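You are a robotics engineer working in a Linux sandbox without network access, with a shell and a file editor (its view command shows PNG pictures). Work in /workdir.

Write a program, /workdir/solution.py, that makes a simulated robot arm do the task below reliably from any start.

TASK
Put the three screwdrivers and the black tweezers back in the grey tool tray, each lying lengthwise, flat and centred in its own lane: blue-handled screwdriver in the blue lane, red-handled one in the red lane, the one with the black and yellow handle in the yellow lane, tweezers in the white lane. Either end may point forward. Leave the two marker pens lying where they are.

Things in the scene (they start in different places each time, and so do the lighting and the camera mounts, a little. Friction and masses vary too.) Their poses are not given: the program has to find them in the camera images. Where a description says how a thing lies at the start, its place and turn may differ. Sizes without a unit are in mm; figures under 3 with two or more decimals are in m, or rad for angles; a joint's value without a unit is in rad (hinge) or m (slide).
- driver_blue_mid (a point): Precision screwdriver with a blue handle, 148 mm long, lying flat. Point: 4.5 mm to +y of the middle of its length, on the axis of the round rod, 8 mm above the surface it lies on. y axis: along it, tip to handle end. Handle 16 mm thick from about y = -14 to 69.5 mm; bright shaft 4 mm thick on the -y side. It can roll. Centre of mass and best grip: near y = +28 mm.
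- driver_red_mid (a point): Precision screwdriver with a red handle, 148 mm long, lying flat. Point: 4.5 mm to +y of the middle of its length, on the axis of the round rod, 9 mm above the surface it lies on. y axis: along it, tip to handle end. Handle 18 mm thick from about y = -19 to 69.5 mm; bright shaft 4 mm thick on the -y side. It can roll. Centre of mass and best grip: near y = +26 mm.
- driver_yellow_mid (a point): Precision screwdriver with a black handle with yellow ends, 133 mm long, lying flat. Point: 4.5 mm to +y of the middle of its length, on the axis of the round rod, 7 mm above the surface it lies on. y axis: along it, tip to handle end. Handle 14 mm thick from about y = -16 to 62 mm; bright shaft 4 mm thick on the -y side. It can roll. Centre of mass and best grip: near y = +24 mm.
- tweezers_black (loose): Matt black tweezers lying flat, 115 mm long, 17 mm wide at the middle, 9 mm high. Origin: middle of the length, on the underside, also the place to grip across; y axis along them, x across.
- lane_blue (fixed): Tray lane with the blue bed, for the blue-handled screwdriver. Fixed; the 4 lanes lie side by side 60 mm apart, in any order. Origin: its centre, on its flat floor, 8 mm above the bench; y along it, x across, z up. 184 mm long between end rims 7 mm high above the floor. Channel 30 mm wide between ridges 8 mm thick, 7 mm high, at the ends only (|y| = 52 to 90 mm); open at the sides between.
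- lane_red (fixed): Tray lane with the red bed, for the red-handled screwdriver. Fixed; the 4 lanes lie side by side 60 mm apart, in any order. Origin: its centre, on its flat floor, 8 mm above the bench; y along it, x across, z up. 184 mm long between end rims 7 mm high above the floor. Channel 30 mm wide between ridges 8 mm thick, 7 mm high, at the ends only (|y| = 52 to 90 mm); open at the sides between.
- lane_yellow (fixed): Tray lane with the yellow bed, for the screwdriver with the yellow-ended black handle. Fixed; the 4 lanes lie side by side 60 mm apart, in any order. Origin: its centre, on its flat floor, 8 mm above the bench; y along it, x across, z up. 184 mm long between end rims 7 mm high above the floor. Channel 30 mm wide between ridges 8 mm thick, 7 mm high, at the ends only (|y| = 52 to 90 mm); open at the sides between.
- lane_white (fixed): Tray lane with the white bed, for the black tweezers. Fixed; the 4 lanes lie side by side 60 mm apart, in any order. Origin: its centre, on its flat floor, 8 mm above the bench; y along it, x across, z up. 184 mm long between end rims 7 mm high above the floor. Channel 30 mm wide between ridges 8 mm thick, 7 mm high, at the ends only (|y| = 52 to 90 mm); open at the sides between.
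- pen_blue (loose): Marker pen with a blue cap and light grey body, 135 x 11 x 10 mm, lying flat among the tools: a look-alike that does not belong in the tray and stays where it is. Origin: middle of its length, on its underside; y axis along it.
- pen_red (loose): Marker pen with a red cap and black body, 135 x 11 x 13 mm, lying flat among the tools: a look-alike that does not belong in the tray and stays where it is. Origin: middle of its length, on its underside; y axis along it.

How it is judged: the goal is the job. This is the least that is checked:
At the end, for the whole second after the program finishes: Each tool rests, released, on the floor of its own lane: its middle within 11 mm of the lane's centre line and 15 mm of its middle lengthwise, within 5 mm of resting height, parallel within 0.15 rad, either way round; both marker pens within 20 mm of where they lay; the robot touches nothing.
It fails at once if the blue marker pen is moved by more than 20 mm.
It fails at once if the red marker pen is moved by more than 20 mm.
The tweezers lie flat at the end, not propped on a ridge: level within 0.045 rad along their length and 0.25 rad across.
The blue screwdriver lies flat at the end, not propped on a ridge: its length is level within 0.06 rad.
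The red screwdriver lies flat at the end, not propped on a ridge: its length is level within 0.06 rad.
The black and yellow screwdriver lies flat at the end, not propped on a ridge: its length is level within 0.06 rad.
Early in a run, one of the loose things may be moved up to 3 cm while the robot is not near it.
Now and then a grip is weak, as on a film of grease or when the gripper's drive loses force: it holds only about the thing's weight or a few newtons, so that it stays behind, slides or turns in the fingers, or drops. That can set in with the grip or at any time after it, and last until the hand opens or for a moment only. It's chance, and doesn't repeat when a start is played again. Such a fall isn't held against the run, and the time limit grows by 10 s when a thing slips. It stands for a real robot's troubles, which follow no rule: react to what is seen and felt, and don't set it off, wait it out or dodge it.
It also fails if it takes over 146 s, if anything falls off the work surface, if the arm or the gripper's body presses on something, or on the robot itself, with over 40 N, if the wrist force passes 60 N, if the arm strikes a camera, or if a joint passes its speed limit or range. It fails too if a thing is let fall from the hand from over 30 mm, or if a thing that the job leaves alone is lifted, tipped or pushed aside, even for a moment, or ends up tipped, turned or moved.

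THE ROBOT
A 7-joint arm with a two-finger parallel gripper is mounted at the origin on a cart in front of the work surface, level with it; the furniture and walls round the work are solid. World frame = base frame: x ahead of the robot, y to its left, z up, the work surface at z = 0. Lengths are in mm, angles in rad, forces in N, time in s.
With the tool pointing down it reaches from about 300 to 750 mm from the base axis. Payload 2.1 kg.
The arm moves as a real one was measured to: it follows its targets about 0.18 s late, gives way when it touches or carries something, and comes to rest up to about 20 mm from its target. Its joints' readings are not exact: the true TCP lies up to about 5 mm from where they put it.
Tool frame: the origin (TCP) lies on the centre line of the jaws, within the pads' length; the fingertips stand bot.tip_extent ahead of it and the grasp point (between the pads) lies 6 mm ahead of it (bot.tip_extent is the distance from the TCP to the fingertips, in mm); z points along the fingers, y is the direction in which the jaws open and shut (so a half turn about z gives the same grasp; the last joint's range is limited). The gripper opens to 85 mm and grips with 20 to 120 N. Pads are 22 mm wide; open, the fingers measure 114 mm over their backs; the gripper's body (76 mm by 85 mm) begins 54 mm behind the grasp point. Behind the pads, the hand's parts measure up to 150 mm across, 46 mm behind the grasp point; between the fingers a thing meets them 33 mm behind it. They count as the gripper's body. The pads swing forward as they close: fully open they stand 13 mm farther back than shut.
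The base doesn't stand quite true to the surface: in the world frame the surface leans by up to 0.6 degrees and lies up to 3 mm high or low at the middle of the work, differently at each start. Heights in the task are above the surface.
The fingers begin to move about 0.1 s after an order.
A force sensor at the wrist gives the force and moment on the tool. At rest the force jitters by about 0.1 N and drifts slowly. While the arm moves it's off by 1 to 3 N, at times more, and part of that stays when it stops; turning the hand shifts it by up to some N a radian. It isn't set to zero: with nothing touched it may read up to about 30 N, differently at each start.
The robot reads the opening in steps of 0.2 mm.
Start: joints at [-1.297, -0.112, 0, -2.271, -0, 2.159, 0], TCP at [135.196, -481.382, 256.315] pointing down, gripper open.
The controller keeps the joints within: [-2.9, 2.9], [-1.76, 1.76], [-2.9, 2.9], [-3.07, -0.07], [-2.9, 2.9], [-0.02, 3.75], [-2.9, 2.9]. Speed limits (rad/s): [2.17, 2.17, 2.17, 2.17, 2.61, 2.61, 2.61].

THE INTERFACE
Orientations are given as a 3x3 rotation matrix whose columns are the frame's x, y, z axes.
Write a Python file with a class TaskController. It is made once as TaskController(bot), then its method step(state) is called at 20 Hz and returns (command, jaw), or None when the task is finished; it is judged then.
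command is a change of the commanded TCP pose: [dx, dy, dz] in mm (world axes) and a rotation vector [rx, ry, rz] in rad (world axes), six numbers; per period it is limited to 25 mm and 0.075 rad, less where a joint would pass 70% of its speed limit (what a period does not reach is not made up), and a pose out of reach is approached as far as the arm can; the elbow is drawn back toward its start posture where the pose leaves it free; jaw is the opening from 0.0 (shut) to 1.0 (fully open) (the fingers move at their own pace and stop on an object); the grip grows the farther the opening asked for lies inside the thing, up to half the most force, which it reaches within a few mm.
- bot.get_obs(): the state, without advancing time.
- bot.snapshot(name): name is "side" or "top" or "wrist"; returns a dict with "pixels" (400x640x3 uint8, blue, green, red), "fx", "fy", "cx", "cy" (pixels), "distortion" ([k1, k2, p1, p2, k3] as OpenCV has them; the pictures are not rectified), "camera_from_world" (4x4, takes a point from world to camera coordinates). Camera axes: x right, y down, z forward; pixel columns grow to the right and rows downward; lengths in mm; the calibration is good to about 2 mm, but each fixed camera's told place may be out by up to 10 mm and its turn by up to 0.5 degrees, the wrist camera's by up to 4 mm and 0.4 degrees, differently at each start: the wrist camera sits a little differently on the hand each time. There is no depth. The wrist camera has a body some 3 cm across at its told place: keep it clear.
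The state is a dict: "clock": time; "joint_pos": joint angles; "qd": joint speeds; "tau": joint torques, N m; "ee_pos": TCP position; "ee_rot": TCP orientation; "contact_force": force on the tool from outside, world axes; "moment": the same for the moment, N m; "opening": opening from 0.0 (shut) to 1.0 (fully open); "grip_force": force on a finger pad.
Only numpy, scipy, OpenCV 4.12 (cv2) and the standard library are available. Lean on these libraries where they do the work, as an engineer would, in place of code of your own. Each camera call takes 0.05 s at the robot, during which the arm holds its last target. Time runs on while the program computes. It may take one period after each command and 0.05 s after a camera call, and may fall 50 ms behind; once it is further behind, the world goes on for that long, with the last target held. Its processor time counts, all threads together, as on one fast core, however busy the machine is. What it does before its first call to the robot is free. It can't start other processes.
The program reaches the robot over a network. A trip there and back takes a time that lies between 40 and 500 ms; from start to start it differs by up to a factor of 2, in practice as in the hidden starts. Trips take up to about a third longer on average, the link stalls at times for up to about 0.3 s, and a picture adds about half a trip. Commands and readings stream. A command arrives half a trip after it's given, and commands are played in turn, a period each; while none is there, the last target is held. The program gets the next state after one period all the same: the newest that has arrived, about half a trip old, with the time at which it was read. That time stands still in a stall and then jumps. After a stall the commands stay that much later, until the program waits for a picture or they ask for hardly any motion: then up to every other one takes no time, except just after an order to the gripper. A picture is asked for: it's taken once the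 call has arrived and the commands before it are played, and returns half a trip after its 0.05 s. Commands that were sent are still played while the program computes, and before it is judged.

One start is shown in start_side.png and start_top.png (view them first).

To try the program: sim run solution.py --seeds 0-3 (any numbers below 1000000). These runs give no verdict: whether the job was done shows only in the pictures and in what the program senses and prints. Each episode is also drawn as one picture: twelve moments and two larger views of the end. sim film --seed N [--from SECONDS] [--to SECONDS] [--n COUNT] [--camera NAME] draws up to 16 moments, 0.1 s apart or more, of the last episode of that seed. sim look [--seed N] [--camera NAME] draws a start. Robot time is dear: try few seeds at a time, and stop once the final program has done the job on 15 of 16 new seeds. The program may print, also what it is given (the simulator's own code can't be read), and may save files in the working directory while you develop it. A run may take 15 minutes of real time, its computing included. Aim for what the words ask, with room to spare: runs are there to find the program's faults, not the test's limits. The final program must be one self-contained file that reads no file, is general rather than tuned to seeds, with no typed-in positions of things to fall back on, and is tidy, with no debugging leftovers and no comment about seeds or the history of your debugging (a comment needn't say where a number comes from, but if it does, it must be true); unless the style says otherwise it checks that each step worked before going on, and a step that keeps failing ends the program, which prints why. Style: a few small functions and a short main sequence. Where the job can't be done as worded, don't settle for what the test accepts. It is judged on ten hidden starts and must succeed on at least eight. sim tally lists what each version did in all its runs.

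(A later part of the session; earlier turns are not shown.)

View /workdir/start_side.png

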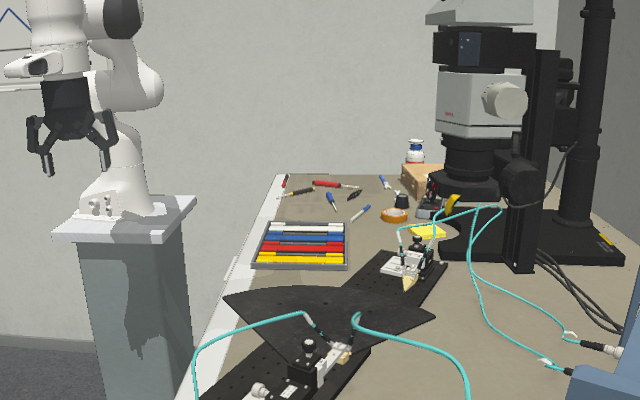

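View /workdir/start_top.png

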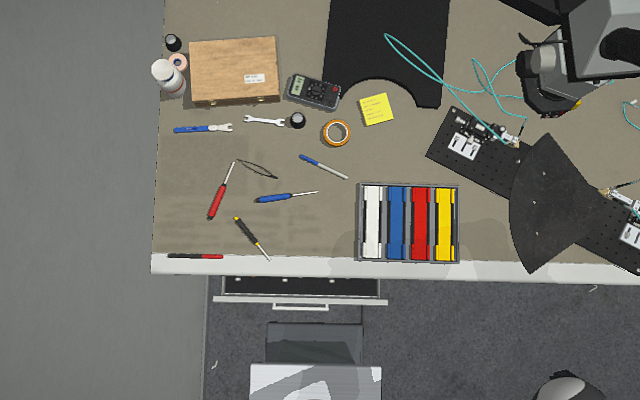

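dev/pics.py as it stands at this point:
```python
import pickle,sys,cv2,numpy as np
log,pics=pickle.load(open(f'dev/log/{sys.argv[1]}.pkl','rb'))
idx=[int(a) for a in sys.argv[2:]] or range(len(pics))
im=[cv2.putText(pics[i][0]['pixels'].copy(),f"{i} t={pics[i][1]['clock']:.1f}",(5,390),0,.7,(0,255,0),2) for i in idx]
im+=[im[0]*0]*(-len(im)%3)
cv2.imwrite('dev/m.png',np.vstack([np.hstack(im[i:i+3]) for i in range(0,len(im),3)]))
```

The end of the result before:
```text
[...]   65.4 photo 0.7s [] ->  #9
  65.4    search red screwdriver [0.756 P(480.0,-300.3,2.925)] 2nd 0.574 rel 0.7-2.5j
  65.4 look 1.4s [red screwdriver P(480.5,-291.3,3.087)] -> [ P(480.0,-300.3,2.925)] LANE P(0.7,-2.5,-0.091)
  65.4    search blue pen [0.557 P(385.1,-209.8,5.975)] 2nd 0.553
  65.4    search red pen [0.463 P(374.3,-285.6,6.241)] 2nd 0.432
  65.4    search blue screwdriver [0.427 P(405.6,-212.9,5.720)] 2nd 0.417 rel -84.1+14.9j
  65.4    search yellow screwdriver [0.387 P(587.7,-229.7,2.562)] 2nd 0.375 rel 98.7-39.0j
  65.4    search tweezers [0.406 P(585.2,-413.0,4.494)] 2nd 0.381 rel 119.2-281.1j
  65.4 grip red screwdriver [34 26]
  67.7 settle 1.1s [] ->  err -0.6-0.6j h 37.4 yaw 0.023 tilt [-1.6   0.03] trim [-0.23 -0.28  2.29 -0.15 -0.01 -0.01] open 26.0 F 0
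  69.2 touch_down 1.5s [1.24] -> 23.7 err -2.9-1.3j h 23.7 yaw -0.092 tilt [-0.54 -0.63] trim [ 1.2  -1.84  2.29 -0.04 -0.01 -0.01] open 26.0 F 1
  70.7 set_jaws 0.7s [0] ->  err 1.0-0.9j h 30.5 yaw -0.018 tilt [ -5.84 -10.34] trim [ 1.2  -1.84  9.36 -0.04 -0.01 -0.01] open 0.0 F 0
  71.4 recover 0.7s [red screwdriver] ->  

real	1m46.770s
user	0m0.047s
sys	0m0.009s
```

```bash
cd /workdir; cat > dev/ts.py <<'E'
import pickle,sys,numpy as np
from scipy.spatial.transform import Rotation as R
np.set_printoptions(precision=1,suppress=True,linewidth=190,floatmode='fixed')
log,pics=pickle.load(open(f'dev/log/{sys.argv[1]}.pkl','rb'))
a,b,k=map(float,sys.argv[2:5])
for i,(st,g,tr,j) in enumerate(log):
    if a<st['clock']<b and i%k==0:
        e=(R.from_matrix(st['ee_rot'])*R.from_euler('x',np.pi)).as_euler('zxy'); p=st['ee_pos']+25*st['ee_rot'][:,2]
        print(f"{st['clock']:.2f} gz {g[2]:.1f} gyaw {g[3]:.2f} err",p-g[:3],((e-[g[3],0,0])*1000).astype(int),'trim',tr[:3],(tr[3:]*1000).astype(int),'q',(st['joint_pos']*1000).astype(int),f"Fz {st['contact_force'][2]:.1f} o {st['opening']*85:.1f} {st['grip_force']:.0f} t7 {st['tau'][6]:.2f}")
E
python3 dev/ts.py 0417 9 30 3; python3 dev/pics.py 0417 1 2 3 4 5 6
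```

View /workdir/dev/m.png

```text
9.43 gz 112.9 gyaw -0.11 err [-0.4 -5.8  0.3] [ 91 -17 -13] trim [3.8 0.8 1.2] [30  0 -7] q [  239   201   176 -2220   -86  2421   500] Fz -12.4 o 85.0 0 t7 -0.50
9.58 gz 102.3 gyaw -0.11 err [ 5.7 -7.6 10.9] [ 86 -17 -13] trim [3.8 2.1 1.2] [-80   3  -4] q [  240   201   175 -2219   -85  2421   500] Fz -12.4 o 84.5 0 t7 0.18
9.73 gz 84.9 gyaw -0.10 err [ 15.3 -10.4  28.0] [ 57 -11  -9] trim [3.8 3.3 1.2] [-127    6   -1] q [  247   201   166 -2219   -72  2421   511] Fz -12.3 o 64.7 0 t7 0.73
9.88 gz 64.7 gyaw -0.10 err [ 25.2 -11.9  45.1] [-30  -8  -4] trim [3.8 4.5 1.2] [-129    9    0] q [  264   207   152 -2220   -62  2424   588] Fz -11.9 o 42.4 0 t7 0.60
10.03 gz 45.9 gyaw -0.09 err [30.3 -9.2 51.5] [-97  -5  -1] trim [3.7 4.9 1.1] [-23  10   0] q [  287   224   141 -2234   -58  2454   658] Fz -12.4 o 34.0 0 t7 0.40
10.19 gz 32.7 gyaw -0.09 err [26.3 -4.9 42.7] [-110   -1    2] trim [3.5 4.9 1.1] [88 11  0] q [  307   251   137 -2265   -58  2512   684] Fz -12.0 o 34.0 0 t7 -0.03
10.33 gz 28.0 gyaw -0.08 err [17.1 -0.5 26.9] [-75   3   6] trim [3.5 4.9 1.1] [107  11  -1] q [  322   278   137 -2296   -58  2567   663] Fz -13.3 o 34.0 0 t7 -0.70
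10.48 gz 28.0 gyaw -0.08 err [7.1 2.4 9.9] [12  7 10] trim [3.5 4.5 1.1] [110   9  -3] q [  331   302   138 -2320   -58  2613   585] Fz -12.7 o 34.0 0 t7 -0.39
10.64 gz 28.0 gyaw -0.08 err [1.9 3.2 0.6] [64 10 12] trim [3.4 3.8 1.1] [ 7  7 -6] q [  335   315   138 -2333   -58  2639   537] Fz -13.0 o 34.0 0 t7 -0.46
10.78 gz 28.0 gyaw -0.08 err [ 1.1  4.1 -0.4] [78 10 11] trim [3.2 2.8 1.2] [-100    4   -9] q [  337   317   138 -2335   -58  2643   526] Fz -12.2 o 34.0 0 t7 0.20
10.93 gz 28.0 gyaw -0.08 err [ 2.3  2.9 -0.5] [47  7  8] trim [2.7 2.0 1.3] [-115    2  -11] q [  350   317   123 -2335   -58  2646   555] Fz -12.8 o 34.0 0 t7 0.64
11.08 gz 28.0 gyaw -0.08 err [ 3.5  1.2 -0.8] [-34   1   3] trim [2.0 1.6 1.5] [-84   1 -12] q [  373   317    99 -2335   -58  2648   638] Fz -12.9 o 34.0 0 t7 0.37
11.24 gz 28.0 gyaw -0.08 err [ 3.4  1.0 -1.3] [-81  -2   0] trim [1.1 1.4 1.8] [ 22   1 -12] q [  391   317    83 -2336   -58  2650   687] Fz -12.6 o 34.0 0 t7 0.45
11.38 gz 28.0 gyaw -0.08 err [ 2.9  1.0 -1.7] [-86  -3   0] trim [0.3 1.1 2.1] [103   2 -12] q [  397   317    78 -2338   -58  2652   694] Fz -12.4 o 34.0 0 t7 -0.70
11.53 gz 28.0 gyaw -0.08 err [ 2.2  1.1 -2.2] [-33  -3   0] trim [-0.2  0.9  2.6] [116   3 -12] q [  398   317    78 -2340   -58  2655   642] Fz -12.2 o 34.0 0 t7 -0.61
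11.68 gz 28.0 gyaw -0.08 err [ 1.8  1.0 -2.6] [46 -2  0] trim [-0.7  0.6  3.2] [ 51   3 -12] q [  398   317    78 -2342   -58  2657   562] Fz -12.0 o 34.0 0 t7 -0.33
11.84 gz 28.0 gyaw -0.08 err [ 1.5  0.9 -2.9] [82 -2  0] trim [-1.1  0.4  3.9] [-56   4 -12] q [  398   317    78 -2343   -58  2658   527] Fz -12.4 o 34.0 0 t7 -0.36
11.98 gz 28.0 gyaw -0.08 err [ 1.3  0.8 -3.1] [75 -2  0] trim [-1.4  0.2  4.7] [-105    5  -12] q [  398   317    78 -2344   -58  2659   533] Fz -12.3 o 34.0 0 t7 0.74
12.13 gz 27.1 gyaw -0.08 err [ 1.9 -0.8 -2.2] [ 4 -4 -1] trim [-1.8  0.2  5.2] [-113    6  -12] q [  403   316    70 -2344   -57  2659   600] Fz -12.8 o 34.0 0 t7 0.59
12.28 gz 24.4 gyaw -0.08 err [ 2.0 -1.4  1.0] [-58  -5  -2] trim [-2.3  0.5  5.2] [-13   7 -11] q [  416   314    58 -2345   -51  2659   659] Fz -12.5 o 34.0 0 t7 0.47
12.43 gz 21.7 gyaw -0.08 err [ 1.5 -1.0  4.2] [-79  -4  -2] trim [-2.7  0.8  5.2] [ 94   8 -11] q [  422   312    53 -2347   -46  2659   677] Fz -12.6 o 34.0 0 t7 0.13
12.59 gz 19.0 gyaw -0.08 err [ 0.4 -0.8  6.2] [-48  -4  -2] trim [-2.9  1.0  5.2] [110   9 -10] q [  423   312    53 -2350   -46  2662   648] Fz -12.4 o 34.0 0 t7 -0.67
12.74 gz 16.3 gyaw -0.08 err [-0.9 -0.8  7.8] [33 -3 -3] trim [-2.8  1.2  5.2] [80 10 -9] q [  423   312    54 -2355   -46  2668   567] Fz -12.1 o 34.0 0 t7 -0.35
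12.88 gz 13.6 gyaw -0.08 err [-2.2 -0.4  9.6] [75 -2 -3] trim [-2.4  1.3  5.2] [-24  11  -8] q [  423   312    55 -2359   -46  2673   526] Fz -12.2 o 34.0 0 t7 -0.44
13.03 gz 10.9 gyaw -0.08 err [-3.0 -0.6 11.5] [84 -1 -4] trim [-1.7  1.5  5.2] [-105   11   -7] q [  423   312    55 -2363   -45  2677   517] Fz -12.2 o 34.0 0 t7 0.73
13.18 gz 8.2 gyaw -0.08 err [-3.2 -1.2 13.2] [31  1 -3] trim [-0.9  1.7  5.2] [-118   11   -7] q [  424   314    53 -2364   -36  2681   561] Fz -12.1 o 34.0 0 t7 0.64
13.32 gz 5.5 gyaw -0.08 err [-2.9 -2.4 13.7] [-45   2  -2] trim [-0.2  2.2  5.2] [-51  10  -6] q [  434   319    41 -2364   -26  2686   628] Fz -12.3 o 34.0 0 t7 0.43
13.48 gz 2.8 gyaw -0.08 err [-3.4 -2.5 13.2] [-82   2   0] trim [0.5 2.8 5.2] [56 10 -6] q [  442   326    34 -2364   -21  2692   660] Fz -12.4 o 34.0 0 t7 0.44
13.63 gz 0.1 gyaw -0.08 err [-4.1 -2.3 13.0] [-75   2   0] trim [1.5 3.3 5.2] [105   9  -6] q [  443   333    33 -2364   -20  2698   654] Fz -12.5 o 34.0 0 t7 -0.72
13.78 gz -2.6 gyaw -0.08 err [-4.8 -1.8 13.0] [-4  2  0] trim [2.6 3.8 5.2] [113   9  -6] q [  444   339    34 -2364   -20  2704   584] Fz -12.0 o 34.0 0 t7 -0.60
13.93 gz -5.3 gyaw -0.08 err [-5.8 -0.4 13.1] [58  3  1] trim [3.9 4.0 5.2] [12  8 -6] q [  444   345    37 -2364   -20  2710   523] Fz -12.1 o 34.0 0 t7 -0.45
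14.09 gz 7.2 gyaw -0.08 err [-6.2  0.0 -2.0] [78  4  1] trim [4.9 4.1 5.5] [-88   7  -6] q [  444   352    38 -2364   -20  2716   504] Fz 2.4 o 34.0 8 t7 0.10
14.24 gz 7.2 gyaw -0.08 err [-5.3  0.1 -1.9] [49  4  0] trim [4.9 4.1 6.3] [-118    7   -6] q [  444   352    37 -2362   -20  2717   532] Fz -8.7 o 34.0 2 t7 0.67
14.39 gz 7.2 gyaw -0.08 err [-2.3 -0.1 -0.9] [-30   4  -4] trim [4.9 4.1 6.9] [-118    7   -6] q [  452   354    27 -2357   -19  2717   610] Fz -12.5 o 34.0 0 t7 0.42
14.53 gz 7.2 gyaw -0.08 err [ 1.5 -0.2  0.9] [-78   4 -10] trim [4.9 4.1 6.9] [-118    7   -6] q [  461   354    16 -2351   -15  2717   653] Fz -12.1 o 34.0 0 t7 0.43
14.68 gz 7.2 gyaw -0.08 err [ 2.6 -0.1  1.5] [-91   5 -11] trim [4.9 4.1 6.9] [-118    7   -6] q [  463   354    14 -2350   -13  2717   664] Fz -12.5 o 25.8 0 t7 0.50
14.82 gz 7.2 gyaw -0.08 err [3.3 0.3 2.3] [-94   6 -13] trim [4.9 4.1 6.9] [-118    7   -6] q [  463   352    14 -2349   -12  2716   666] Fz -12.8 o 15.6 58 t7 0.52
14.98 gz 7.2 gyaw -0.08 err [3.3 0.2 2.3] [-95   6 -13] trim [4.9 4.1 6.9] [-118    7   -6] q [  463   352    13 -2349   -12  2716   667] Fz -13.1 o 15.6 58 t7 0.54
15.13 gz 10.5 gyaw -0.08 err [ 3.3  0.1 -0.9] [-95   6 -13] trim [4.1 4.0 6.6] [-5  5 -3] q [  463   352    13 -2349   -12  2716   667] Fz -12.9 o 15.6 58 t7 0.49
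15.28 gz 19.2 gyaw -0.08 err [ 3.3  0.1 -9.6] [-95   6 -13] trim [3.3 4.0 6.6] [107   4   0] q [  463   352    13 -2349   -12  2716   667] Fz -12.9 o 15.6 58 t7 -0.39
15.44 gz 30.7 gyaw -0.08 err [  2.8   0.9 -21.2] [-50   6 -12] trim [2.5 3.9 6.6] [124   2   2] q [  464   352    14 -2349   -12  2716   624] Fz -12.9 o 15.6 58 t7 -0.59
15.58 gz 41.7 gyaw -0.08 err [  1.3   2.8 -30.0] [35  6 -8] trim [2.1 3.4 6.8] [93  1  5] q [  462   347    20 -2347   -12  2705   541] Fz -13.5 o 15.6 58 t7 -0.41
15.73 gz 48.8 gyaw -0.08 err [  0.7   4.2 -28.4] [85  4 -3] trim [1.9 2.4 7.2] [-14   0   6] q [  459   327    26 -2345   -12  2678   493] Fz -13.2 o 15.6 58 t7 -0.47
15.89 gz 50.2 gyaw -0.08 err [  1.1   4.3 -16.4] [93  3 -1] trim [1.7 1.4 7.7] [-96   0   7] q [  458   295    26 -2345   -12  2643   485] Fz -13.0 o 15.6 58 t7 0.74
16.03 gz 50.2 gyaw -0.08 err [ 1.8  8.0 -5.6] [41  1 -2] trim [1.3 0.6 7.8] [-112   -1    7] q [  457   270    25 -2345   -12  2618   536] Fz -12.4 o 15.6 59 t7 0.62
16.18 gz 50.2 gyaw -0.09 err [ 3.0 15.9  0.3] [-39   0  -2] trim [0.7 0.2 7.8] [-48  -1   8] q [  457   256    21 -2345   -12  2604   614] Fz -12.4 o 15.6 59 t7 0.42
16.32 gz 50.2 gyaw -0.09 err [ 4.2 28.1  0.9] [-72  -1  -2] trim [-0.2  0.2  7.6] [56 -1  8] q [  457   254    15 -2345   -12  2601   643] Fz -12.8 o 15.6 59 t7 0.47
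16.48 gz 50.2 gyaw -0.09 err [ 5.1 43.2  0.1] [-69  -4   0] trim [-1.4  0.2  7.5] [104   0   9] q [  456   254     7 -2347   -12  2600   632] Fz -12.9 o 15.6 59 t7 -0.71
16.63 gz 50.2 gyaw -0.09 err [ 3.8 56.8 -1.5] [ 6 -8  6] trim [-2.4  0.1  7.7] [109   1   8] q [  438   248     7 -2361   -12  2600   539] Fz -13.1 o 15.6 59 t7 -0.63
16.79 gz 50.2 gyaw -0.09 err [ 2.9 65.4 -1.8] [ 74 -11  13] trim [-3.2  0.1  8.1] [7 3 5] q [  406   232     4 -2385   -12  2600   438] Fz -13.2 o 15.6 59 t7 -0.44
16.93 gz 50.2 gyaw -0.09 err [ 2.0 74.1 -1.1] [ 93 -15  18] trim [-3.7  0.1  8.5] [-103    7    1] q [  375   212    -7 -2412   -11  2601   378] Fz -13.1 o 15.6 59 t7 -0.28
17.08 gz 50.2 gyaw -0.10 err [ 1.4 80.9 -0.2] [ 45 -14  19] trim [-4.1  0.1  8.6] [-117   10   -3] q [  345   188   -30 -2446    -4  2610   369] Fz -12.0 o 15.6 59 t7 0.10
17.24 gz 50.2 gyaw -0.10 err [ 0.8 84.3  0.5] [-32  -9  18] trim [-4.3  0.1  8.5] [-85  13  -7] q [  310   164   -63 -2481    12  2625   369] Fz -12.7 o 15.6 59 t7 0.10
17.38 gz 50.2 gyaw -0.10 err [ 0.2 89.6  0.9] [-92  -8  14] trim [-4.4  0.1  8.3] [ 22  15 -11] q [  270   145   -90 -2510    15  2639   362] Fz -13.5 o 15.6 59 t7 -0.59
17.53 gz 50.2 gyaw -0.11 err [-0.9 92.4  1.2] [-98  -5  10] trim [-4.4  0.1  8.1] [106  17 -14] q [  219   130  -116 -2533    23  2651   287] Fz -14.3 o 15.6 59 t7 -0.70
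17.68 gz 50.2 gyaw -0.11 err [-1.8 92.5  1.5] [-26   0   7] trim [-4.1  0.1  7.7] [119  17 -16] q [  158   122  -139 -2545    37  2659   123] Fz -12.8 o 15.6 59 t7 -0.57
17.84 gz 50.2 gyaw -0.11 err [-3.0 88.1  1.8] [65  5  4] trim [-3.6  0.1  7.3] [ 52  16 -17] q [   89   121  -161 -2547    53  2662   -72] Fz -12.8 o 15.6 58 t7 -0.35
17.98 gz 50.2 gyaw -0.12 err [-6.7 87.1  2.2] [100   8   1] trim [-2.4  0.1  6.8] [-57  14 -18] q [   30   121  -181 -2547    66  2663  -194] Fz -12.9 o 15.6 58 t7 -0.45
18.12 gz 50.2 gyaw -0.12 err [-10.7  85.7   3.9] [78 10 -5] trim [-0.1  0.1  6.1] [-108   12  -17] q [  -23   121  -202 -2543    78  2663  -254] Fz -13.4 o 15.6 59 t7 -0.30
18.28 gz 50.2 gyaw -0.12 err [-10.8  78.6   7.7] [ -4   9 -20] trim [2.4 0.1 4.5] [-112    9  -13] q [  -75   127  -225 -2524    94  2663  -257] Fz -12.8 o 15.6 59 t7 0.24
18.43 gz 50.2 gyaw -0.12 err [-8.8 70.4  8.8] [-75   3 -29] trim [4.6 0.1 2.4] [-8  8 -7] q [ -122   151  -240 -2490   107  2661  -257] Fz -12.3 o 15.6 59 t7 -0.51
18.58 gz 50.2 gyaw -0.12 err [-6.5 61.3  7.4] [-106   -2  -26] trim [6.3 0.1 0.5] [105   8   0] q [ -171   186  -243 -2443   112  2647  -279] Fz -12.6 o 15.6 59 t7 -0.76
18.74 gz 50.2 gyaw -0.12 err [-4.7 47.8  4.9] [-51  -7 -17] trim [ 7.5  0.1 -0.9] [124  10   4] q [ -221   227  -242 -2389   113  2627  -379] Fz -12.1 o 15.6 59 t7 -0.61
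18.88 gz 50.2 gyaw -0.13 err [-3.3 35.8  2.4] [ 36  -7 -10] trim [ 8.4  0.1 -1.7] [92 11  7] q [ -271   262  -229 -2342   113  2607  -501] Fz -12.7 o 15.6 58 t7 -0.39
19.03 gz 50.2 gyaw -0.13 err [-1.7 22.5 -0.0] [88 -4 -4] trim [ 8.9  0.1 -1.9] [-14  13   9] q [ -315   293  -214 -2299   113  2588  -579] Fz -13.0 o 15.6 58 t7 -0.39
19.18 gz 50.2 gyaw -0.13 err [-0.0 10.5 -1.9] [93 -2  0] trim [ 9.1  0.1 -1.6] [-97  14   9] q [ -343   316  -205 -2265   113  2573  -602] Fz -12.6 o 15.6 59 t7 0.45
19.34 gz 50.2 gyaw -0.13 err [ 1.1  2.6 -3.0] [40  0  3] trim [ 8.9  0.1 -0.9] [-112   14    8] q [ -355   332  -205 -2243   117  2563  -562] Fz -13.7 o 15.6 59 t7 0.67
19.48 gz 50.2 gyaw -0.13 err [ 2.4  0.9 -3.4] [-37   0   4] trim [ 8.4 -0.1 -0.1] [-79  14   7] q [ -356   338  -205 -2234   118  2559  -487] Fz -13.2 o 15.6 59 t7 0.38
19.64 gz 50.2 gyaw -0.13 err [ 3.1  1.0 -3.2] [-77   0   4] trim [ 7.7 -0.3  0.7] [26 14  6] q [ -357   338  -204 -2232   118  2558  -446] Fz -12.6 o 15.6 59 t7 0.45
19.79 gz 50.2 gyaw -0.13 err [ 3.8  2.0 -3.4] [-83   3   2] trim [ 6.9 -0.6  1.5] [106  14   5] q [ -366   338  -194 -2232   118  2558  -440] Fz -12.8 o 15.6 59 t7 -0.74
19.93 gz 50.2 gyaw -0.13 err [ 5.1  3.9 -3.8] [-34   9   0] trim [ 5.7 -1.4  2.3] [119  12   5] q [ -385   338  -173 -2231   118  2558  -488] Fz -13.1 o 15.6 59 t7 -0.63
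20.08 gz 50.2 gyaw -0.13 err [ 5.0  3.9 -4.3] [45 13 -1] trim [ 4.5 -2.4  3.3] [53  9  5] q [ -411   338  -149 -2231   112  2558  -566] Fz -13.3 o 15.6 59 t7 -0.43
20.24 gz 50.2 gyaw -0.13 err [ 3.9  2.2 -4.6] [82 13 -1] trim [ 3.4 -3.1  4.4] [-53   6   6] q [ -428   338  -136 -2230   103  2558  -600] Fz -12.9 o 15.6 58 t7 -0.49
20.38 gz 50.2 gyaw -0.13 err [ 3.0  0.9 -4.6] [75 12  0] trim [ 2.6 -3.4  5.5] [-103    3    6] q [ -433   338  -134 -2230   101  2558  -595] Fz -12.9 o 15.6 58 t7 0.75
20.53 gz 50.2 gyaw -0.13 err [ 2.6  0.3 -4.6] [ 5 12  0] trim [ 2.0 -3.5  6.6] [-110    0    6] q [ -434   338  -134 -2230   101  2558  -525] Fz -12.8 o 15.6 59 t7 0.56
20.69 gz 50.2 gyaw -0.13 err [ 2.8  0.1 -4.1] [-65  12  -1] trim [ 1.4 -3.5  7.7] [-8 -3  6] q [ -434   338  -134 -2230   101  2558  -454] Fz -12.9 o 15.6 59 t7 0.44
20.83 gz 50.2 gyaw -0.13 err [ 3.1 -0.4 -3.1] [-86   9  -1] trim [ 0.6 -3.5  8.5] [100  -5   7] q [ -434   336  -134 -2230    96  2558  -430] Fz -12.5 o 15.6 59 t7 0.24
20.99 gz 50.2 gyaw -0.13 err [ 2.9 -1.9 -1.6] [-53   0   2] trim [-0.1 -3.2  9.0] [117  -6   6] q [ -438   333  -130 -2230    74  2558  -444] Fz -12.8 o 15.6 59 t7 -0.67
21.13 gz 50.2 gyaw -0.13 err [ 3.2 -2.2 -0.6] [24 -3  2] trim [-0.8 -2.7  9.2] [89 -5  6] q [ -453   330  -115 -2230    60  2558  -511] Fz -12.9 o 15.6 59 t7 -0.41
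21.28 gz 50.2 gyaw -0.13 err [ 3.1 -3.2  0.1] [74 -4  1] trim [-1.6 -2.0  9.3] [-15  -4   5] q [ -467   328  -103 -2230    52  2558  -556] Fz -12.9 o 15.6 59 t7 -0.48
21.44 gz 50.2 gyaw -0.13 err [ 3.0 -3.7  0.7] [84 -4  0] trim [-2.3 -1.1  9.1] [-95  -3   5] q [ -473   327   -98 -2230    49  2558  -566] Fz -12.7 o 15.6 58 t7 0.71
21.58 gz 50.2 gyaw -0.13 err [ 2.8 -4.3  0.9] [37 -4  0] trim [-3.0 -0.1  8.9] [-109   -2    5] q [ -474   327   -98 -2230    49  2558  -520] Fz -13.1 o 15.6 59 t7 0.63
21.74 gz 50.2 gyaw -0.13 err [ 2.7 -4.2  0.9] [-45  -4   0] trim [-3.7  0.9  8.7] [-45  -1   5] q [ -474   327   -98 -2230    49  2558  -437] Fz -12.9 o 15.6 59 t7 0.46
21.89 gz 50.2 gyaw -0.13 err [ 2.1 -3.8  0.7] [-79  -4   1] trim [-4.2  1.9  8.5] [61  0  4] q [ -474   326   -98 -2232    49  2558  -403] Fz -13.1 o 15.6 59 t7 0.47
22.03 gz 50.2 gyaw -0.13 err [ 1.4 -2.7  0.5] [-75  -2   2] trim [-4.2  1.9  8.5] [61  0  4] q [ -474   324   -97 -2235    49  2558  -406] Fz -12.6 o 15.6 59 t7 -0.74
22.15 gz 50.2 gyaw -0.13 err [ 1.8 -0.3  0.3] [-26   0   1] trim [-4.2  1.9  8.5] [61  0  4] q [ -481   323   -87 -2238    48  2558  -452] Fz -13.2 o 15.6 59 t7 -0.48
22.15 gz 50.2 gyaw -0.13 err [ 1.8 -0.3  0.3] [-26   0   1] trim [-4.2  1.9  8.5] [61  0  4] q [ -481   323   -87 -2238    48  2558  -452] Fz -13.2 o 15.6 59 t7 -0.48
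22.49 gz 49.9 gyaw -0.13 err [1.1 0.6 0.7] [33  2  1] trim [-4.3  1.8  8.5] [28  0  4] q [ -498   320   -71 -2241    43  2558  -509] Fz -12.9 o 15.6 59 t7 -0.50
22.99 gz 46.0 gyaw -0.13 err [ 1.1 -0.1  4.6] [37  2  1] trim [-4.6  1.7  8.4] [-70  -1   4] q [ -505   320   -63 -2241    39  2558  -510] Fz -13.0 o 15.6 59 t7 -0.51
23.13 gz 39.5 gyaw -0.13 err [ 0.4 -2.1 10.9] [25  3  1] trim [-4.8  1.7  8.4] [-108   -2    4] q [ -506   320   -63 -2241    39  2558  -499] Fz -12.6 o 15.6 59 t7 0.70
23.29 gz 34.4 gyaw -0.13 err [-1.8 -2.3 14.5] [-45   5   5] trim [-4.7  1.7  8.4] [-44  -3   3] q [ -506   320   -63 -2246    39  2558  -428] Fz -12.6 o 15.6 59 t7 0.35
23.43 gz 33.2 gyaw -0.13 err [-4.9 -0.8 13.2] [-78   8   9] trim [-3.8  1.7  8.1] [62 -5  1] q [ -506   320   -63 -2253    39  2559  -395] Fz -12.6 o 15.6 59 t7 0.23
23.58 gz 33.2 gyaw -0.13 err [-5.9  1.9 10.4] [-57   7  10] trim [-2.4  1.5  6.8] [109  -6  -1] q [ -506   321   -60 -2261    37  2569  -411] Fz -12.9 o 15.6 59 t7 -0.71
23.73 gz 33.2 gyaw -0.13 err [-4.3  5.0  8.4] [23  6  8] trim [-1.3  0.5  5.0] [81 -8 -3] q [ -513   324   -47 -2264    29  2577  -480] Fz -12.9 o 15.6 59 t7 -0.40
23.88 gz 33.2 gyaw -0.13 err [-3.3  5.1  7.2] [70  4  5] trim [-0.4 -0.7  3.2] [-22  -9  -4] q [ -521   327   -37 -2264    25  2583  -523] Fz -12.9 o 15.6 58 t7 -0.44
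24.02 gz 33.2 gyaw -0.13 err [-3.1  4.1  5.9] [73  3  3] trim [ 0.3 -1.8  1.7] [-100  -10   -5] q [ -524   330   -36 -2264    24  2589  -527] Fz -13.0 o 15.6 58 t7 0.72
24.06 gz 33.2 gyaw -0.13 err [-3.1  3.8  5.6] [68  3  3] trim [ 1.1 -2.7  0.3] [-116  -11   -6] q [ -524   331   -36 -2264    24  2591  -522] Fz -13.2 o 15.6 58 t7 0.67
24.32 gz 33.2 gyaw -0.13 err [-3.6  1.6  2.5] [-48   0   1] trim [ 1.9 -3.5 -0.8] [-93 -12  -7] q [ -525   338   -39 -2264    24  2601  -408] Fz -12.2 o 15.6 59 t7 0.38
24.48 gz 33.2 gyaw -0.13 err [-4.1  0.8  1.8] [-71   0   1] trim [ 2.8 -3.7 -1.2] [ 11 -12  -7] q [ -525   340   -41 -2264    24  2603  -387] Fz -13.2 o 15.6 59 t7 0.54
24.63 gz 33.2 gyaw -0.13 err [-4.0  0.4  1.4] [-87  -1   0] trim [ 3.8 -3.8 -1.6] [ 91 -11  -7] q [ -525   341   -41 -2264    24  2606  -371] Fz -13.0 o 15.6 59 t7 0.51
24.78 gz 33.2 gyaw -0.13 err [-3.8  0.1  0.3] [-97  -2   0] trim [ 4.7 -3.9 -1.8] [114 -11  -7] q [ -525   344   -41 -2264    24  2610  -361] Fz -12.8 o 15.6 59 t7 -0.46
24.94 gz 33.2 gyaw -0.13 err [-3.4  0.7 -0.9] [-53  -2   0] trim [ 5.6 -4.0 -1.6] [132 -10  -7] q [ -525   347   -40 -2264    24  2612  -404] Fz -13.2 o 15.6 59 t7 -0.63
25.09 gz 33.2 gyaw -0.13 err [-2.4  2.4 -1.6] [27 -1 -1] trim [ 6.2 -4.4 -1.3] [102 -10  -7] q [ -532   348   -30 -2264    19  2614  -479] Fz -13.2 o 15.6 58 t7 -0.43
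25.23 gz 33.2 gyaw -0.13 err [-2.1  2.9 -1.8] [68  0 -1] trim [ 6.8 -5.0 -0.9] [  0 -10  -7] q [ -538   348   -23 -2264    15  2614  -516] Fz -12.8 o 15.6 58 t7 -0.53
25.38 gz 33.2 gyaw -0.13 err [-1.6  2.8 -1.8] [94  0 -1] trim [ 7.2 -5.7 -0.5] [-111  -10   -6] q [ -543   349   -18 -2263    12  2614  -540] Fz -13.1 o 15.6 58 t7 -0.48
25.53 gz 33.2 gyaw -0.13 err [-0.6  2.4 -1.5] [103  -1  -2] trim [ 7.4 -6.4 -0.1] [-135   -9   -6] q [ -545   350   -16 -2260    11  2614  -548] Fz -12.7 o 15.6 58 t7 0.51
25.69 gz 33.2 gyaw -0.13 err [ 0.0  1.3 -1.2] [59 -2 -3] trim [ 7.5 -6.8  0.3] [-155   -9   -5] q [ -545   351   -16 -2258    11  2614  -505] Fz -12.6 o 15.6 59 t7 0.69
25.83 gz 31.4 gyaw -0.13 err [-0.1 -1.0  0.9] [-26  -4  -4] trim [ 7.5 -6.7  0.3] [-126   -8   -4] q [ -544   352   -21 -2255    11  2614  -422] Fz -12.7 o 15.6 59 t7 0.42
25.98 gz 28.7 gyaw -0.13 err [-0.3 -3.1  3.9] [-87  -6  -4] trim [ 7.6 -6.1  0.3] [-19  -7  -3] q [ -540   353   -27 -2253    11  2614  -363] Fz -12.5 o 15.6 59 t7 0.51
26.14 gz 26.0 gyaw -0.13 err [ 0.1 -4.0  6.8] [-119   -8   -4] trim [ 7.6 -5.2  0.3] [97 -5 -2] q [ -538   354   -30 -2251    11  2614  -331] Fz -13.3 o 15.6 59 t7 0.45
26.29 gz 23.3 gyaw -0.13 err [ 0.2 -4.2  9.3] [-128   -8   -4] trim [ 7.5 -4.2  0.3] [127  -3  -1] q [ -538   355   -30 -2250    11  2614  -322] Fz -13.2 o 15.6 59 t7 -0.61
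26.44 gz 20.6 gyaw -0.13 err [ 0.2 -3.1 10.1] [-83  -6  -2] trim [ 7.5 -3.3  0.3] [153  -1   0] q [ -538   359   -29 -2249    11  2614  -366] Fz -12.8 o 15.6 59 t7 -0.65
26.59 gz 17.9 gyaw -0.13 err [ 1.1  0.2 10.0] [11 -1  0] trim [ 7.3 -3.1  0.3] [158   0   0] q [ -543   366   -19 -2247    11  2614  -457] Fz -12.6 o 15.6 59 t7 -0.37
26.73 gz 15.2 gyaw -0.13 err [1.2 2.2 9.9] [72  4  2] trim [ 7.0 -3.5  0.3] [55 -1  0] q [ -552   372    -8 -2246    10  2614  -516] Fz -13.0 o 15.6 58 t7 -0.50
26.89 gz 12.5 gyaw -0.13 err [0.5 3.1 9.9] [111   7   5] trim [ 6.8 -4.1  0.3] [-58  -2  -1] q [ -559   378    -1 -2245     7  2614  -553] Fz -12.9 o 15.6 58 t7 -0.47
26.92 gz 9.8 gyaw -0.13 err [ 0.5  3.2 12.2] [115   7   5] trim [ 6.7 -4.9  0.3] [-116   -4   -3] q [ -560   378     0 -2244     7  2614  -557] Fz -13.0 o 15.6 58 t7 -0.48
27.18 gz 7.1 gyaw -0.13 err [-0.0  3.4 10.4] [108   8   6] trim [ 6.6 -5.7  0.3] [-143   -6   -4] q [ -562   388     1 -2244     7  2622  -550] Fz -12.7 o 15.6 58 t7 0.70
27.32 gz 4.4 gyaw -0.13 err [-1.0  1.6 10.6] [31  7  6] trim [ 6.8 -6.3  0.3] [-157   -8   -6] q [ -561   394    -2 -2244     7  2629  -475] Fz -12.8 o 15.6 59 t7 0.59
27.49 gz 14.3 gyaw -0.13 err [-1.0  0.5  0.1] [-58   3   5] trim [ 6.8 -6.3  0.3] [-157   -8   -6] q [ -551   396   -13 -2244    10  2633  -389] Fz -9.6 o 15.6 59 t7 0.49
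27.63 gz 14.3 gyaw -0.13 err [-0.6  0.3  0.0] [-96   2   4] trim [ 6.8 -6.3  0.3] [-157   -8   -6] q [ -545   397   -18 -2244    14  2635  -352] Fz -8.0 o 15.6 59 t7 0.49
27.78 gz 14.3 gyaw -0.13 err [-0.3 -0.2 -0.0] [-120    1    3] trim [ 6.8 -6.3  0.3] [-157   -8   -6] q [ -542   397   -21 -2244    15  2638  -330] Fz -7.1 o 15.6 59 t7 0.55
27.94 gz 14.3 gyaw -0.13 err [-0.6 -2.1  0.2] [-131   -1    2] trim [ 6.8 -6.3  0.3] [-157   -8   -6] q [ -542   397   -24 -2243    15  2640  -321] Fz -12.4 o 30.0 0 t7 0.53
28.09 gz 14.3 gyaw -0.13 err [-0.8 -3.0  0.4] [-135   -1    1] trim [ 6.8 -6.3  0.3] [-157   -8   -6] q [ -542   397   -26 -2243    15  2640  -319] Fz -12.5 o 30.0 0 t7 0.46
28.23 gz 14.8 gyaw -0.13 err [-0.8 -3.0 -0.1] [-136   -1    1] trim [ 6.9 -6.0  0.3] [-116   -8   -6] q [ -542   397   -26 -2243    15  2640  -318] Fz -12.5 o 30.0 0 t7 0.49
28.38 gz 22.0 gyaw -0.13 err [-0.8 -3.0 -7.3] [-136   -1    1] trim [ 7.0 -5.3  0.3] [ 6 -7 -6] q [ -542   397   -26 -2243    15  2640  -317] Fz -12.3 o 30.0 0 t7 0.53
28.42 gz 34.4 gyaw -0.13 err [ -0.8  -3.0 -19.7] [-136   -1    1] trim [ 7.2 -4.6  0.3] [99 -7 -7] q [ -542   397   -26 -2243    15  2640  -317] Fz -12.1 o 30.0 0 t7 0.50
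28.68 gz 45.7 gyaw -0.13 err [ -0.7  -3.0 -31.0] [-136   -1    1] trim [ 7.4 -3.9  0.5] [131  -7  -7] q [ -542   397   -26 -2243    15  2640  -317] Fz -12.4 o 30.0 0 t7 -0.77
28.83 gz 50.2 gyaw -0.13 err [  1.4  -1.6 -34.9] [-83  -1   0] trim [ 7.3 -3.4  2.2] [157  -6  -7] q [ -542   397   -22 -2241    15  2640  -367] Fz -12.8 o 30.0 0 t7 -0.69
28.98 gz 58.4 gyaw -0.12 err [ -0.8  -0.5 -40.2] [ 7 -3 -7] trim [ 7.1 -3.2  6.4] [162  -6  -6] q [ -554   395    -6 -2236     7  2640  -453] Fz -13.0 o 30.0 0 t7 -0.38
29.13 gz 78.7 gyaw -0.11 err [-14.3  -0.6 -51.8] [ 58  -5 -15] trim [ 7.1 -3.0 11.6] [61 -4 -3] q [ -566   378     4 -2236     3  2630  -511] Fz -12.5 o 30.0 0 t7 -0.48
29.29 gz 101.0 gyaw -0.10 err [-30.7   0.2 -61.7] [ 86  -5 -17] trim [ 7.1 -3.0 15.3] [-46  -3   0] q [ -572   351    11 -2236     2  2605  -549] Fz -12.0 o 30.0 0 t7 -0.48
29.44 gz 114.1 gyaw -0.10 err [-40.0   1.5 -65.6] [101  -4 -18] trim [ 7.1 -3.0 18.6] [-99  -2   5] q [ -574   332    14 -2234     1  2585  -568] Fz -12.6 o 30.0 0 t7 -0.33
29.59 gz 115.0 gyaw -0.09 err [-34.8   0.8 -52.4] [ 92  -1 -14] trim [ 7.5 -3.0 20.0] [-108   -1    6] q [ -573   316    18 -2209     1  2538  -555] Fz -13.5 o 30.0 0 t7 0.68
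29.73 gz 115.0 gyaw -0.09 err [-21.0  -1.8 -28.3] [ 29   0 -11] trim [ 7.5 -3.0 20.0] [-108   -1    6] q [ -564   300    18 -2152     1  2462  -483] Fz -12.8 o 30.0 0 t7 0.57
29.88 gz 115.0 gyaw -0.09 err [-3.2 -1.5 -0.8] [-46   0 -11] trim [ 7.5 -3.0 20.0] [-108   -1    6] q [ -548   288    18 -2084     1  2382  -390] Fz -11.9 o 30.0 0 t7 0.46
```

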